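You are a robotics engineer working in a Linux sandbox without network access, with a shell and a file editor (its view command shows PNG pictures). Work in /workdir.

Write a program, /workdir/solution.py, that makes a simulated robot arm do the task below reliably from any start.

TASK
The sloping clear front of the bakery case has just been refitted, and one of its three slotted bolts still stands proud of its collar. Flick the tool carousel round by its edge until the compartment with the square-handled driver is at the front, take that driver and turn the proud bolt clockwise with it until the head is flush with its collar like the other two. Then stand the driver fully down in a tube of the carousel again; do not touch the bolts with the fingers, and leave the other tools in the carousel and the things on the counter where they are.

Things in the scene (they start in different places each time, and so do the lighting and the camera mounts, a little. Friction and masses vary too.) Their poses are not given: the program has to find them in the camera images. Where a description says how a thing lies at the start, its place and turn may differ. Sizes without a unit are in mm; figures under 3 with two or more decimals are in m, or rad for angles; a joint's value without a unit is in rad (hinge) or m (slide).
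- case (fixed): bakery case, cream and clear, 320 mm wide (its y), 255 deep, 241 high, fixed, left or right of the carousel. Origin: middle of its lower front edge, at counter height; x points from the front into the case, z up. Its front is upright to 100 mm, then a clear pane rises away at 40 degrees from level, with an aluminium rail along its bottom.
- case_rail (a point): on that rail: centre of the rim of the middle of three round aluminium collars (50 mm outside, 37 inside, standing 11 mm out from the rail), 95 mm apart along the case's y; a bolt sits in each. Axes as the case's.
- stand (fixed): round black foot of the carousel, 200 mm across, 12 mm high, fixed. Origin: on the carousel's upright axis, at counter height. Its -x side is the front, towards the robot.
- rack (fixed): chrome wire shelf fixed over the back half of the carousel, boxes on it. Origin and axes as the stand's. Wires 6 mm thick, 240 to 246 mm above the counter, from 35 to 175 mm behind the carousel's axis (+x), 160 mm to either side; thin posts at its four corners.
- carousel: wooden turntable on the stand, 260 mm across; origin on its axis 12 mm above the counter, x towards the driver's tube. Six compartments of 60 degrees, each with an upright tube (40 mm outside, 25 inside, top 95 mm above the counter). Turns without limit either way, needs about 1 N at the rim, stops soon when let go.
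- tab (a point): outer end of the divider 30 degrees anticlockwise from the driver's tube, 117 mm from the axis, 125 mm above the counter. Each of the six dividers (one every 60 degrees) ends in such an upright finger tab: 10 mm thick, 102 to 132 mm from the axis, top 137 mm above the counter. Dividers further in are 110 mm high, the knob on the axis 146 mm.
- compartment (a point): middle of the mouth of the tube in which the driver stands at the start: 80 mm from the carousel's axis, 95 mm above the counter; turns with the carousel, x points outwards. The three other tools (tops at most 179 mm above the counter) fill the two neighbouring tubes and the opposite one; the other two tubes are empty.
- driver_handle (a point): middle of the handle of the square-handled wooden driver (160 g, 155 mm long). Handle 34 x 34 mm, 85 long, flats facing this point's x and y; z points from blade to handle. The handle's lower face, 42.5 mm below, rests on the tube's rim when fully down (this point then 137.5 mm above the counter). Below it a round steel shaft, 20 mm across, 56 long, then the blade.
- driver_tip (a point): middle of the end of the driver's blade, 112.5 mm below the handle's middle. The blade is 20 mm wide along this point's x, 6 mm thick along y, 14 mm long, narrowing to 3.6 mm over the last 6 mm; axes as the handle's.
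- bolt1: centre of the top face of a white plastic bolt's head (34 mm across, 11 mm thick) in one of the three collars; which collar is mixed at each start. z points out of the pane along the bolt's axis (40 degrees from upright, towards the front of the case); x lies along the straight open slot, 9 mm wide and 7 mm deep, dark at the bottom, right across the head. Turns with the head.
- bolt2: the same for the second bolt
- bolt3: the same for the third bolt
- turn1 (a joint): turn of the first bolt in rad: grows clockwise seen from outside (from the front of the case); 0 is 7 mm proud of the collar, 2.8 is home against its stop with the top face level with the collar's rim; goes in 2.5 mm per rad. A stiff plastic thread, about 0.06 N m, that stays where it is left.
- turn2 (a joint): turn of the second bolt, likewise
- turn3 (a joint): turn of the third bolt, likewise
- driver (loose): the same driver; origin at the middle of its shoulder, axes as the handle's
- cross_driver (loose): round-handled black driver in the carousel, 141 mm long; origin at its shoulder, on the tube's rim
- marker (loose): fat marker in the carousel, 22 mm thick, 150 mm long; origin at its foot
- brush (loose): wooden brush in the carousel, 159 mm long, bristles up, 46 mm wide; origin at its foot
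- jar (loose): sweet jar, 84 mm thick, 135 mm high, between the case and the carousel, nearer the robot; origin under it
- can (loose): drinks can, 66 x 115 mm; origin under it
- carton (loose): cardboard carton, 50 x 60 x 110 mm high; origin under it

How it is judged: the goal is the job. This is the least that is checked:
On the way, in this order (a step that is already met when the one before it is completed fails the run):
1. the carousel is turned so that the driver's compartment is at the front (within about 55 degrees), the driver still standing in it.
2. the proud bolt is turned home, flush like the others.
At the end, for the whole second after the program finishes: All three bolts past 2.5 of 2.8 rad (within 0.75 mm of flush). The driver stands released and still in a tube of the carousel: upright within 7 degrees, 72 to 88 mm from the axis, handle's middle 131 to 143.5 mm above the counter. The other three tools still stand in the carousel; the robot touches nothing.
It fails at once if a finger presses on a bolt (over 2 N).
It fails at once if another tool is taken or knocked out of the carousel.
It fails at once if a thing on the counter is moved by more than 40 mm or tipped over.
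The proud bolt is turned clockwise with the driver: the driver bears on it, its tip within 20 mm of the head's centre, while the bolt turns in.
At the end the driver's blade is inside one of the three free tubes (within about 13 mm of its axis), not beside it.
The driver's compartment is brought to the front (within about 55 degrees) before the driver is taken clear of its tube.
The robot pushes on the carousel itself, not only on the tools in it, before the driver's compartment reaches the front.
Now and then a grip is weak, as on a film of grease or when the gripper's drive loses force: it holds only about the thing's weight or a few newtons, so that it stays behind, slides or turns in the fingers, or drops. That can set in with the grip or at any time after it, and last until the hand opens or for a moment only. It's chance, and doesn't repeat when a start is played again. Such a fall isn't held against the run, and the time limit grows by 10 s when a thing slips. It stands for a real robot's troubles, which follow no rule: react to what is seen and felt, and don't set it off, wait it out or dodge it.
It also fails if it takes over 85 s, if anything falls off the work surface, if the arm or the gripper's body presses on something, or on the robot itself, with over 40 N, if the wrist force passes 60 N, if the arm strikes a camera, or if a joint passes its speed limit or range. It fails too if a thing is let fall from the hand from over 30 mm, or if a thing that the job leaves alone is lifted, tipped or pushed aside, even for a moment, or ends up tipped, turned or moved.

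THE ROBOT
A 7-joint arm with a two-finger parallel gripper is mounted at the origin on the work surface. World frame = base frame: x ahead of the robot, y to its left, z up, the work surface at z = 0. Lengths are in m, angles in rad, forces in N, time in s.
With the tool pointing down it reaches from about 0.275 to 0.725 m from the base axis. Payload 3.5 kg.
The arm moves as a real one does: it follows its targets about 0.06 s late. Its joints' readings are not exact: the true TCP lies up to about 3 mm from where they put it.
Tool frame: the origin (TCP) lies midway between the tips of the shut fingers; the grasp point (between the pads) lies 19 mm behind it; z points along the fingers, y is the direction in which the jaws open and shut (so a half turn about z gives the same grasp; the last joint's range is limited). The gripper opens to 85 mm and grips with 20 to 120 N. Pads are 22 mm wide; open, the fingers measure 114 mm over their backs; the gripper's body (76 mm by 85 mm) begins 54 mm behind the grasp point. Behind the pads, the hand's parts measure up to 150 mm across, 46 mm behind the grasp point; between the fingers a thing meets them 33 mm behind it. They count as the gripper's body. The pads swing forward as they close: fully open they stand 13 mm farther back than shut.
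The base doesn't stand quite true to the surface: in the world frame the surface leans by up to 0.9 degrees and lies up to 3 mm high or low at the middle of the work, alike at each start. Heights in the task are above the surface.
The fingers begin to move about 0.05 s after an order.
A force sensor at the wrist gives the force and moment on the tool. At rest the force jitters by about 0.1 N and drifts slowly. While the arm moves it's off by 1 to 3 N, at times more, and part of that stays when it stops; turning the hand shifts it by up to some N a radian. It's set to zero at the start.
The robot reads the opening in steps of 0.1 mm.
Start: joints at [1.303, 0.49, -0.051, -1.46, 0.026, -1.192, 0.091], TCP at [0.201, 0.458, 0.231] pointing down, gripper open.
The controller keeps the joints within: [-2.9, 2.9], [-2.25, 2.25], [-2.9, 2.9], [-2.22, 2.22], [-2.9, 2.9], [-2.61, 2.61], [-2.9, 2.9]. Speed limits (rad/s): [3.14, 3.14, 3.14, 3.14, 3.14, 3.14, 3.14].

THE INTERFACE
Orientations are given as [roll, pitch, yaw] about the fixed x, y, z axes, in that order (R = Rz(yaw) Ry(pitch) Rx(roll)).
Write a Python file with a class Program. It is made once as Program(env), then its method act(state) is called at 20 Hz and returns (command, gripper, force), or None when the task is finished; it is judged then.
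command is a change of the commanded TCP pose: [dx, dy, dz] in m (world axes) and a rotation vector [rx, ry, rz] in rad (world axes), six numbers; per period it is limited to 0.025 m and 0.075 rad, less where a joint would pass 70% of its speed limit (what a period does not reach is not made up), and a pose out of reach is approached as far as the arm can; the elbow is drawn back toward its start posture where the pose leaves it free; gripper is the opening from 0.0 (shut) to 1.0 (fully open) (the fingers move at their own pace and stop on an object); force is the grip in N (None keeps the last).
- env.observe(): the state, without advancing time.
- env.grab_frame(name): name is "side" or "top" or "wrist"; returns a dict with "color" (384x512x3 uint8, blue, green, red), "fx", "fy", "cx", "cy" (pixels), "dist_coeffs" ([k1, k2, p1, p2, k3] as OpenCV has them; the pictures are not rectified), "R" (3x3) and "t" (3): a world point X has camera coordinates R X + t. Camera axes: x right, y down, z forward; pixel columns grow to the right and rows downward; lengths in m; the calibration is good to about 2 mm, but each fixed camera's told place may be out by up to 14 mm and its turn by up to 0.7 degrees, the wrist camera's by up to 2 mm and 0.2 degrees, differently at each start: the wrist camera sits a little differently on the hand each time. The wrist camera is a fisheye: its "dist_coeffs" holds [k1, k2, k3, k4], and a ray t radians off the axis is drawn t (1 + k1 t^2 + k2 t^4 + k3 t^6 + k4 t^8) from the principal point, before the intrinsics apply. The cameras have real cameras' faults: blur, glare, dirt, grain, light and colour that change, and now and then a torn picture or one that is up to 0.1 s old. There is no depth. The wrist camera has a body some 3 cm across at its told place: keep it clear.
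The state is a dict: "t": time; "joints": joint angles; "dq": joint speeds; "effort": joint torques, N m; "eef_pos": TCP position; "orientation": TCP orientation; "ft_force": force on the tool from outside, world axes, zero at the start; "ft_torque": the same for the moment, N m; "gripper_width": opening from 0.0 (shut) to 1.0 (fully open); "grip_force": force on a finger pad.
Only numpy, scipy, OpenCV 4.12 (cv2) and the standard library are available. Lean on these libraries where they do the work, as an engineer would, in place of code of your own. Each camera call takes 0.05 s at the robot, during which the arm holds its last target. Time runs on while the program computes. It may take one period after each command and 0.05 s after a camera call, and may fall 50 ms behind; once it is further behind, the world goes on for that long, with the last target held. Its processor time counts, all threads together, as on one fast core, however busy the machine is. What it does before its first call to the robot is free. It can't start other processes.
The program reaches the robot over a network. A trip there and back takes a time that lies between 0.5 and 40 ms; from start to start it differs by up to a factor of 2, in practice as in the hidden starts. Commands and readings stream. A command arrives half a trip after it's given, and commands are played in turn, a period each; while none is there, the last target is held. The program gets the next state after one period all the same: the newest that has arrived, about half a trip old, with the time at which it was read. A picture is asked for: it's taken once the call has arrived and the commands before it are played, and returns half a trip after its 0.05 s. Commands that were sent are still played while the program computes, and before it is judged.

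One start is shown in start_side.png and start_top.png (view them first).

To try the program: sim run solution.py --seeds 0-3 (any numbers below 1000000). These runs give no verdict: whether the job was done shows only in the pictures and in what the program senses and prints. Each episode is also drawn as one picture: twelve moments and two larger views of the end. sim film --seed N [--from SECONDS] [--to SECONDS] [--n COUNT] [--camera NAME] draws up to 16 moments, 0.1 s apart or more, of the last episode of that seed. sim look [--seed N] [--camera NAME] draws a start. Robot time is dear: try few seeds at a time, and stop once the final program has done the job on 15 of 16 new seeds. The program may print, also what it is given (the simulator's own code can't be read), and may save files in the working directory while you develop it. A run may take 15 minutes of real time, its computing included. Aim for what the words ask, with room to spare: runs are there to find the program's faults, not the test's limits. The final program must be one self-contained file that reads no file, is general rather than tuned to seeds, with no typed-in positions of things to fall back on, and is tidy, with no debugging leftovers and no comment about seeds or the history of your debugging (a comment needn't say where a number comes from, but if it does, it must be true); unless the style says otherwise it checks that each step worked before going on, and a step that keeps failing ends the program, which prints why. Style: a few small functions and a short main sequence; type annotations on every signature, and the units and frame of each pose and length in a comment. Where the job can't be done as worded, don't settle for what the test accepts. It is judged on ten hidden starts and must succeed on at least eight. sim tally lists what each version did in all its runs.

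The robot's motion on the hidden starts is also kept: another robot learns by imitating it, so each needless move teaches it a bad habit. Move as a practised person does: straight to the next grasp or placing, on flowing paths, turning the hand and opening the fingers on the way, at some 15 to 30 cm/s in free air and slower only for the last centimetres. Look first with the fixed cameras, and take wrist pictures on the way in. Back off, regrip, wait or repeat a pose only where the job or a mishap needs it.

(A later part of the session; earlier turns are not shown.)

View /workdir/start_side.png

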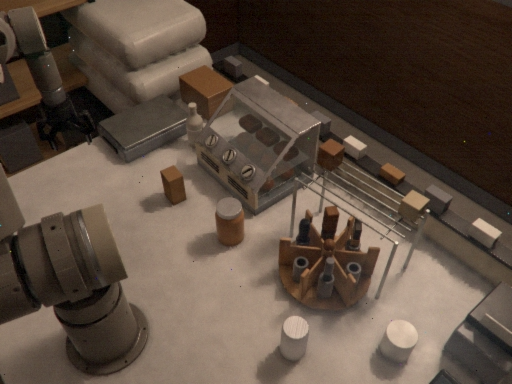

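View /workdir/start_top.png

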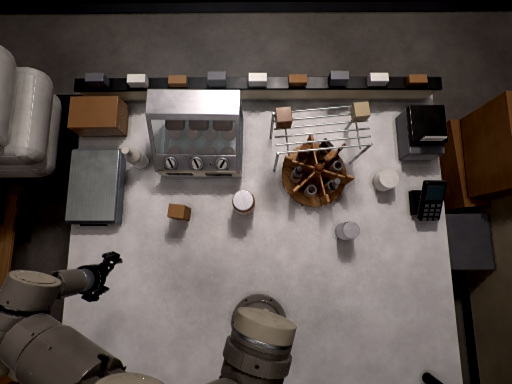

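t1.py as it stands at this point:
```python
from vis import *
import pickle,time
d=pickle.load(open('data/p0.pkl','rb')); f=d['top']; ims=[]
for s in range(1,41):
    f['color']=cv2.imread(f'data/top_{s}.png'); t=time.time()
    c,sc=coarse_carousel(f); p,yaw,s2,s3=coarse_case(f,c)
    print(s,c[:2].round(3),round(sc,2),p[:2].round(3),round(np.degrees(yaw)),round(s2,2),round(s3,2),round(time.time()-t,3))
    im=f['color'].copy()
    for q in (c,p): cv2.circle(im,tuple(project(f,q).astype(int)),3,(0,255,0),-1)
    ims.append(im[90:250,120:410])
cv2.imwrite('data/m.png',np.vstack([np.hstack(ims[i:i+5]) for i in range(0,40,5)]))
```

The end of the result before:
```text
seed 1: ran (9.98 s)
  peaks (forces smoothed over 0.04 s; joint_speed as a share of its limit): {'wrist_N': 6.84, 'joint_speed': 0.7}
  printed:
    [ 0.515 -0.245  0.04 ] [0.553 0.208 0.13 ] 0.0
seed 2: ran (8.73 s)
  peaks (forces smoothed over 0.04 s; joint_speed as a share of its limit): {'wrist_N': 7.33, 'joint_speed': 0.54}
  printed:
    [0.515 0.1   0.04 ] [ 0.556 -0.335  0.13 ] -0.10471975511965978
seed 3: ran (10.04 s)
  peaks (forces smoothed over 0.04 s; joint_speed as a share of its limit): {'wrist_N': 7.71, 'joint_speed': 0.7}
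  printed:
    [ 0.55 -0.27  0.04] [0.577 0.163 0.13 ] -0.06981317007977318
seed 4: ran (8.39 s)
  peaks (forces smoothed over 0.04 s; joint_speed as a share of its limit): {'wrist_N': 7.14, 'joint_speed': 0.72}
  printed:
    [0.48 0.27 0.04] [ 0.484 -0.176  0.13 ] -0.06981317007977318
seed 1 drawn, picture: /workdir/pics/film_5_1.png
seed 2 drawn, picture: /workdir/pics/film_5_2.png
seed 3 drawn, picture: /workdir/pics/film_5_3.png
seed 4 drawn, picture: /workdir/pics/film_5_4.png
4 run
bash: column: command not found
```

```bash
cd /workdir; python3 t1.py | awk '{printf "%s | ",$0; if(NR%2==0)print ""}'; cat > t2.py <<'E'
import pickle,numpy as np,cv2
from scipy.spatial.transform import Rotation as Rot
np.set_printoptions(precision=4,suppress=True,linewidth=200)
ims={}
for k in range(4):
    log,fr=pickle.load(open(f'data/q{k}.pkl','rb'))
    for f in fr:
        ims.setdefault(f['tag'],[]).append(f['color'])
        if len(f['dist_coeffs'])==4:
            st=f['st']; R=Rot.from_euler('xyz',st['orientation']).as_matrix(); C=-f['R'].T@f['t']
            print(k,f['tag'],R.T@(C-st['eef_pos']),Rot.from_matrix(R.T@f['R'].T).as_euler('xyz',degrees=True))
    if k==0:
        for st,c,g in log[::3]: print(round(st['t'],3),c,(st['eef_pos']-c[:3])*1000,st['joints'].round(2),st['ft_force'].round(1),st['ft_torque'].round(2),round(st['gripper_width'],2))
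for t in('c1','c2','b1','b2'):
    a=[cv2.resize(i[50:300,110:400],None,fx=3,fy=3,interpolation=cv2.INTER_CUBIC) for i in ims[t]]
    cv2.imwrite(f'data/m_{t}.png',np.vstack([np.hstack(a[:2]),np.hstack(a[2:])]))
E
python3 t2.py
```

View /workdir/data/m_c1.png

View /workdir/data/m_c2.png

View /workdir/data/m_b1.png

View /workdir/pics/film_5_4.png

```text
1 [ 0.52 -0.25] 0.79 [0.565 0.211] 0 0.68 0.49 0.036 | 2 [0.52 0.07] 0.8 [ 0.565 -0.368] -4 0.59 0.45 0.027 | 
3 [ 0.57 -0.26] 0.78 [0.601 0.172] -4 0.59 0.47 0.026 | 4 [0.465 0.275] 0.79 [ 0.484 -0.17 ] -2 0.76 0.55 0.026 | 
5 [ 0.535 -0.2  ] 0.77 [0.592 0.25 ] -6 0.64 0.45 0.026 | 6 [0.465 0.19 ] 0.8 [ 0.511 -0.251] 0 0.77 0.63 0.028 | 
7 [ 0.46 -0.3 ] 0.81 [0.517 0.145] 2 0.67 0.52 0.027 | 8 [0.485 0.225] 0.78 [ 0.529 -0.239] -2 0.7 0.57 0.026 | 
9 [ 0.49  -0.285] 0.66 [0.535 0.139] 2 0.72 0.51 0.028 | 10 [0.56 0.11] 0.81 [ 0.586 -0.332] 6 0.63 0.5 0.026 | 
11 [0.53 0.14] 0.61 [ 0.556 -0.284] -4 0.76 0.53 0.027 | 12 [ 0.47  -0.305] 0.77 [0.496 0.157] -4 0.64 0.47 0.028 | 
13 [ 0.57 -0.21] 0.8 [0.625 0.229] -4 0.63 0.47 0.027 | 14 [ 0.55 -0.22] 0.74 [0.589 0.22 ] 2 0.62 0.48 0.026 | 
15 [0.505 0.185] 0.84 [ 0.541 -0.281] 0 0.67 0.54 0.028 | 16 [ 0.5  -0.36] 0.75 [0.526 0.1  ] 4 0.68 0.52 0.027 | 
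17 [0.575 0.21 ] 0.82 [ 0.559 -0.224] 0 0.68 0.57 0.027 | 18 [ 0.525 -0.305] 0.67 [0.511 0.136] 0 0.72 0.54 0.029 | 
19 [ 0.505 -0.2  ] 0.8 [0.535 0.244] 0 0.65 0.47 0.026 | 20 [ 0.535 -0.255] 0.76 [0.565 0.19 ] 4 0.72 0.53 0.029 | 
21 [0.485 0.15 ] 0.82 [ 0.496 -0.281] -4 0.57 0.47 0.027 | 22 [ 0.575 -0.115] 0.81 [0.601 0.31 ] 4 0.66 0.5 0.029 | 
23 [0.46 0.25] 0.8 [ 0.484 -0.188] -4 0.68 0.52 0.026 | 24 [ 0.51  -0.255] 0.69 [0.529 0.169] -4 0.62 0.46 0.028 | 
25 [0.55  0.085] 0.81 [ 0.586 -0.344] 6 0.64 0.5 0.026 | 26 [0.51 0.28] 0.83 [ 0.547 -0.152] -6 0.75 0.56 0.028 | 
27 [ 0.605 -0.21 ] 0.75 [0.631 0.208] -4 0.58 0.48 0.027 | 28 [0.48 0.14] 0.77 [ 0.478 -0.317] 4 0.63 0.55 0.03 | 
29 [0.485 0.26 ] 0.71 [ 0.535 -0.2  ] 0 0.69 0.53 0.027 | 30 [0.535 0.12 ] 0.77 [ 0.598 -0.32 ] -2 0.64 0.49 0.028 | 
31 [ 0.515 -0.25 ] 0.79 [0.547 0.196] 0 0.7 0.5 0.027 | 32 [ 0.59  -0.195] 0.72 [0.592 0.241] 2 0.74 0.55 0.029 | 
33 [ 0.55  -0.315] 0.72 [0.577 0.136] 0 0.75 0.56 0.027 | 34 [0.435 0.185] 0.61 [ 0.496 -0.251] 4 0.68 0.5 0.028 | 
35 [ 0.495 -0.315] 0.71 [0.526 0.151] 6 0.77 0.54 0.027 | 36 [0.515 0.33 ] 0.82 [ 0.562 -0.113] 4 0.68 0.51 0.03 | 
37 [ 0.535 -0.305] 0.68 [0.571 0.145] -4 0.71 0.51 0.028 | 38 [0.525 0.135] 0.82 [ 0.571 -0.314] 0 0.58 0.51 0.029 | 
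39 [ 0.545 -0.225] 0.61 [0.577 0.214] -4 0.57 0.44 0.026 | 40 [ 0.53  -0.235] 0.76 [0.556 0.202] -2 0.67 0.51 0.028 | 
0 c1 [ 0.0778  0.0137 -0.1438] [-17.7348  -0.002   90.0847]
0 c1b [ 0.078   0.0134 -0.144 ] [-17.7016   0.0009  90.0175]
0 c2 [ 0.0782  0.0136 -0.144 ] [-17.7054   0.0118  90.0585]
0 mv [ 0.0793 -0.0008 -0.1454] [-18.6576  -0.2343  89.2748]
0 b1 [ 0.0774  0.0138 -0.1444] [-17.7365   0.034   90.0801]
0 b2 [ 0.0782  0.0137 -0.1443] [-17.6706   0.0243  90.0169]
0.0 [ 0.1983  0.4545  0.2252 -0.0132  0.0059  1.1583] [-0.1495  0.318  -0.0043] [ 1.3   0.5  -0.05 -1.47  0.03 -1.19  0.09] [0. 0. 0.] [ 0.    0.01 -0.  ] 1.0
0.275 [ 0.2035  0.4434  0.2253 -0.0128  0.0057  1.1222] [-5.0342 11.1904  0.112 ] [ 1.3   0.5  -0.05 -1.47  0.03 -1.19  0.09] [-0.6  0.1 -0.2] [ 0.05  0.04 -0.  ] 0.88
0.425 [ 0.2183  0.412   0.2258 -0.0117  0.0052  1.0194] [-11.7724  29.2461   2.6507] [ 1.3   0.48 -0.08 -1.49  0.04 -1.18  0.11] [-1.3  0.6 -1.1] [ 0.09  0.06 -0.  ] 0.63
0.575 [ 0.2356  0.3753  0.2263 -0.0103  0.0046  0.8995] [-11.6517  30.1652   4.1707] [ 1.28  0.44 -0.13 -1.56  0.06 -1.15  0.15] [0.4 0.6 0.8] [-0.01 -0.   -0.01] 0.36
0.725 [ 0.2528  0.3386  0.2268 -0.0089  0.0039  0.7795] [-11.498   29.8001   4.6998] [ 1.26  0.41 -0.18 -1.62  0.08 -1.13  0.18] [-0.2 -0.8  0.5] [-0.01 -0.   -0.01] 0.08
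0.875 [ 0.2701  0.3019  0.2273 -0.0075  0.0033  0.6596] [-11.619   29.9464   4.9213] [ 1.22  0.38 -0.24 -1.66  0.09 -1.11  0.21] [ 1.7 -0.7  0.7] [-0.02 -0.01 -0.02] 0.0
1.025 [ 0.2874  0.2652  0.2278 -0.0062  0.0027  0.5397] [-11.7348  30.0348   5.0861] [ 1.18  0.36 -0.28 -1.7   0.1  -1.09  0.24] [ 0.3 -0.2  1.1] [-0.02 -0.    0.01] 0.0
1.175 [ 0.3046  0.2285  0.2283 -0.0048  0.0021  0.4198] [-11.8636  30.1412   5.2087] [ 1.13  0.35 -0.33 -1.73  0.12 -1.08  0.25] [-1.  -0.8 -0.1] [-0.01  0.01 -0.  ] 0.0
1.325 [ 0.3219  0.1918  0.2288 -0.0034  0.0015  0.2998] [-12.0029  30.2826   5.2843] [ 1.06  0.34 -0.37 -1.74  0.13 -1.08  0.27] [-0.4 -1.2 -0.9] [-0.02  0.01 -0.02] 0.0
1.475 [ 0.3391  0.1551  0.2293 -0.0021  0.0009  0.1799] [-12.1398  30.5469   5.6535] [ 0.99  0.34 -0.4  -1.75  0.14 -1.07  0.27] [ 0.4 -0.2 -2. ] [ 0.   -0.   -0.01] 0.0
1.625 [ 0.3555  0.1201  0.2297 -0.0008  0.0003  0.0657] [-12.5109  28.1777   5.3801] [ 0.9   0.34 -0.43 -1.75  0.15 -1.07  0.27] [ 0.  -1.  -1.2] [-0.02  0.02 -0.02] 0.0
1.775 [ 0.3642  0.1018  0.23   -0.0001  0.      0.0057] [-5.0437 13.3785  5.5573] [ 0.81  0.36 -0.44 -1.73  0.17 -1.08  0.27] [ 0.3 -1.7  0. ] [-0.1  -0.03 -0.  ] 0.0
1.925 [ 0.365  0.1    0.23  -0.    -0.    -0.   ] [0.7543 0.7825 5.7283] [ 0.77  0.36 -0.45 -1.73  0.17 -1.08  0.28] [-0.4 -1.4  0.4] [-0.11 -0.01 -0.  ] 0.0
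2.075 [ 0.3653  0.1     0.2299 -0.     -0.     -0.    ] [1.1021 3.6486 5.3628] [ 0.76  0.36 -0.43 -1.73  0.16 -1.08  0.28] [ 0.  -0.2 -0.5] [0.01 0.01 0.01] 0.0
2.367 [ 0.3761  0.1     0.2263 -0.     -0.     -0.    ] [-8.0921  3.2422  9.5223] [ 0.75  0.36 -0.42 -1.73  0.16 -1.08  0.28] [-0.6 -0.4  0.6] [-0.03  0.02  0.  ] 0.13
2.517 [ 0.4053  0.1     0.2166 -0.     -0.     -0.    ] [-22.4626   2.4987  15.4703] [ 0.71  0.38 -0.39 -1.7   0.16 -1.08  0.26] [-1.2 -0.7  1. ] [-0.03  0.1   0.  ] 0.39
2.667 [ 0.4233  0.1     0.2106 -0.     -0.     -0.    ] [-9.9344  2.595  10.049 ] [ 0.63  0.45 -0.35 -1.64  0.16 -1.08  0.24] [-0.3 -0.1 -0.8] [ 0.01 -0.08 -0.01] 0.65
2.817 [0.425 0.1   0.21  0.    0.    0.   ] [1.5894 2.8623 4.7622] [ 0.6   0.48 -0.33 -1.61  0.16 -1.08  0.23] [ 0.3 -0.6 -0.7] [ 0.01 -0.05 -0.  ] 0.7
2.967 [0.4248 0.1    0.2103 0.     0.     0.    ] [2.8195 3.3964 6.1138] [ 0.59  0.47 -0.32 -1.61  0.16 -1.08  0.23] [-0.4 -0.5  0.1] [-0.01  0.02 -0.  ] 0.7
3.183 [0.4173 0.1    0.2193 0.     0.     0.    ] [ 9.5548  3.4151 -2.3094] [ 0.59  0.46 -0.31 -1.61  0.15 -1.07  0.24] [ 0.7 -0.8 -0.5] [-0.02 -0.04 -0.01] 0.58
3.333 [ 0.3961  0.0996  0.2447 -0.0001 -0.0006 -0.0001] [ 19.2836   3.6288 -16.1344] [ 0.6   0.43 -0.31 -1.63  0.14 -1.1   0.26] [ 1.3 -0.9 -1. ] [ 0.01 -0.04 -0.01] 0.4
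3.483 [ 0.3809  0.0873  0.2652 -0.0022 -0.0208 -0.0031] [13.0225 15.2241 -7.9169] [ 0.65  0.35 -0.33 -1.64  0.12 -1.15  0.29] [-1.2  0.6  0.8] [0.05 0.07 0.01] 0.4
3.633 [ 0.3839  0.0521  0.268  -0.0082 -0.0784 -0.0118] [-0.4963 34.0813  7.8237] [ 0.67  0.28 -0.36 -1.68  0.09 -1.15  0.29] [-1.3  0.5  1.4] [0.08 0.12 0.  ] 0.4
3.783 [ 0.3915  0.011   0.2663 -0.0153 -0.1456 -0.022 ] [-3.7783 36.7114  9.3513] [ 0.64  0.24 -0.4  -1.75  0.06 -1.07  0.24] [-1.5  0.7  0.7] [-0.02  0.1  -0.  ] 0.4
3.933 [ 0.3991 -0.03    0.2647 -0.0224 -0.2127 -0.0321] [-4.1602 36.1055  8.7942] [ 0.59  0.21 -0.44 -1.81  0.05 -0.98  0.17] [0.8 0.3 0.6] [0.   0.16 0.01] 0.4
4.083 [ 0.4067 -0.0711  0.263  -0.0294 -0.2799 -0.0422] [-3.8895 35.2525  9.204 ] [ 0.52  0.19 -0.46 -1.85  0.06 -0.88  0.07] [ 0.3 -1.8 -0.2] [-0.01  0.22 -0.01] 0.4
4.233 [ 0.4144 -0.1121  0.2613 -0.0365 -0.3471 -0.0524] [-4.0143 35.5999  9.1552] [ 0.41  0.18 -0.48 -1.88  0.09 -0.79 -0.06] [-0.4 -0.1  0.3] [ 0.02  0.28 -0.  ] 0.4
4.383 [ 0.422  -0.1532  0.2596 -0.0435 -0.4143 -0.0625] [-4.6626 34.5417  9.7624] [ 0.27  0.17 -0.47 -1.9   0.17 -0.71 -0.24] [-1.6 -0.7 -0.3] [-0.02  0.34 -0.02] 0.4
4.533 [ 0.4296 -0.1942  0.2579 -0.0506 -0.4814 -0.0726] [-5.6266 35.3388  9.4822] [ 0.09  0.18 -0.44 -1.9   0.29 -0.66 -0.45] [-1.9 -0.1  0.7] [ 0.03  0.42 -0.  ] 0.4
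4.683 [ 0.4372 -0.2353  0.2562 -0.0577 -0.5486 -0.0828] [-5.8664 35.9535  9.1345] [-0.12  0.2  -0.37 -1.88  0.44 -0.63 -0.7 ] [-0.7 -1.   1.6] [ 0.04  0.44 -0.  ] 0.4
4.833 [ 0.4448 -0.2764  0.2545 -0.0647 -0.6158 -0.0929] [-5.1122 35.3793  9.7094] [-0.34  0.23 -0.3  -1.86  0.6  -0.63 -0.95] [1.  0.2 0.5] [ 0.03  0.47 -0.  ] 0.4
5.05 [ 0.4514 -0.3115  0.2531 -0.0708 -0.6734 -0.1016] [-3.1852 31.6332 10.3102] [-0.55  0.26 -0.23 -1.82  0.75 -0.66 -1.18] [2.1 6.8 2.9] [0.46 0.16 0.37] 0.4
5.2 [ 0.4537 -0.3239  0.2526 -0.0729 -0.6936 -0.1046] [-0.8608 10.2216  8.0361] [-0.69  0.3  -0.18 -1.79  0.86 -0.68 -1.32] [ 0.3 -1.7 -0.6] [-0.03  0.51 -0.06] 0.4
5.35 [ 0.4537 -0.3243  0.2526 -0.073  -0.6942 -0.1047] [-0.1645  2.162   6.5367] [-0.73  0.32 -0.16 -1.78  0.88 -0.69 -1.36] [-0.9 -0.5  0.2] [ 0.03  0.61 -0.02] 0.4
5.708 [ 0.4539 -0.3243  0.2524 -0.073  -0.6942 -0.0963] [2.764  4.0966 7.0326] [-0.73  0.32 -0.15 -1.78  0.88 -0.69 -1.36] [ 0.  -0.4  0.4] [0.06 0.59 0.01] 0.4
5.858 [ 0.4553 -0.3244  0.2507 -0.073  -0.6942 -0.0088] [1.6829 3.3034 7.9918] [-0.74  0.31 -0.14 -1.78  0.88 -0.68 -1.38] [-0.6 -1.1  0.1] [0.06 0.61 0.01] 0.4
6.008 [ 0.4579 -0.3247  0.2476 -0.073  -0.6942  0.1578] [0.6025 3.4251 8.867 ] [-0.75  0.31 -0.12 -1.79  0.87 -0.67 -1.48] [-0.5 -0.3 -0.1] [ 0.05  0.6  -0.01] 0.4
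6.158 [ 0.4607 -0.325   0.2442 -0.073  -0.6942  0.3328] [0.6291 3.5356 8.8175] [-0.78  0.31 -0.08 -1.79  0.86 -0.66 -1.65] [-0.1  0.1  0.2] [0.06 0.59 0.01] 0.4
6.308 [ 0.4635 -0.3253  0.2408 -0.073  -0.6942  0.5078] [0.5645 3.4438 8.8719] [-0.8   0.31 -0.05 -1.8   0.86 -0.65 -1.82] [-0.1  0.1 -0.3] [0.05 0.6  0.01] 0.4
6.458 [ 0.4663 -0.3256  0.2375 -0.073  -0.6942  0.6828] [0.6047 3.3464 9.3661] [-0.82  0.31 -0.02 -1.81  0.85 -0.64 -1.99] [-0.3  0.1  0.4] [ 0.04  0.59 -0.01] 0.4
6.608 [ 0.4691 -0.3259  0.2341 -0.073  -0.6942  0.8578] [ 0.7002  3.2049 10.2322] [-0.84  0.31  0.01 -1.81  0.84 -0.62 -2.15] [-0.3 -0.7 -0.9] [ 0.03  0.59 -0.  ] 0.4
6.758 [ 0.4719 -0.3262  0.2308 -0.073  -0.6942  1.0328] [ 0.7328  3.1158 10.5062] [-0.85  0.31  0.04 -1.82  0.83 -0.61 -2.32] [ 1.1 -0.2  0.1] [0.06 0.6  0.01] 0.4
6.908 [ 0.4746 -0.3264  0.2276 -0.073  -0.6942  1.1994] [ 0.8517  3.1038 10.2914] [-0.87  0.32  0.07 -1.82  0.82 -0.6  -2.49] [-0.8  0.   0.9] [0.04 0.59 0.01] 0.4
7.058 [ 0.476  -0.3266  0.2259 -0.073  -0.6942  1.2869] [2.0154 3.1311 8.862 ] [-0.88  0.32  0.09 -1.83  0.81 -0.59 -2.63] [ 0.3 -0.1  0. ] [ 0.04  0.57 -0.  ] 0.4
7.208 [ 0.4761 -0.3266  0.2258 -0.073  -0.6942  1.2953] [2.8809 3.0735 7.6795] [-0.88  0.32  0.1  -1.83  0.81 -0.58 -2.69] [-0.2  0.   0.6] [0.04 0.57 0.01] 0.4
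7.358 [ 0.4761 -0.3266  0.2258 -0.073  -0.6942  1.2953] [2.7214 3.1528 6.8256] [-0.88  0.32  0.1  -1.83  0.81 -0.58 -2.7 ] [-0.3  0.3  0.4] [0.03 0.58 0.  ] 0.4
1 c1 [ 0.078   0.0135 -0.1439] [-17.7182   0.0127  90.0623]
1 c1b [ 0.078   0.0134 -0.1439] [-17.7085   0.0215  90.0177]
1 c2 [ 0.0783  0.0136 -0.1439] [-17.6924   0.0075  90.0636]
1 mv [ 0.0798 -0.0006 -0.1437] [-18.674   -0.256   89.0604]
1 b1 [ 0.078   0.0143 -0.1448] [-17.5916   0.0029  90.1576]
1 b2 [ 0.0782  0.0136 -0.1441] [-17.6854  -0.0086  89.987 ]
2 c1 [ 0.0781  0.0136 -0.1439] [-17.6976  -0.008   90.0682]
2 c1b [ 0.078   0.0134 -0.1441] [-17.702   -0.0103  90.0212]
2 c2 [ 0.0783  0.0137 -0.1441] [-17.6798   0.02    90.0467]
2 mv [ 0.0803  0.028  -0.1455] [-18.5636  -0.024   90.9013]
2 b1 [ 0.0778  0.0132 -0.144 ] [-17.6972   0.0707  89.8629]
2 b2 [ 0.0781  0.0131 -0.1442] [-17.6874  -0.0136  89.8987]
3 c1 [ 0.078   0.0136 -0.1437] [-17.7078  -0.0179  90.0664]
3 c1b [ 0.0781  0.0135 -0.144 ] [-17.7055  -0.0073  90.0236]
3 c2 [ 0.0783  0.0137 -0.144 ] [-17.6813   0.0216  90.0504]
3 mv [ 0.0808  0.027  -0.1448] [-18.6236  -0.0968  90.6471]
3 b1 [ 0.0776  0.0129 -0.1439] [-17.7163   0.0201  89.862 ]
3 b2 [ 0.0781  0.0132 -0.1442] [-17.6812  -0.0135  89.9088]
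```

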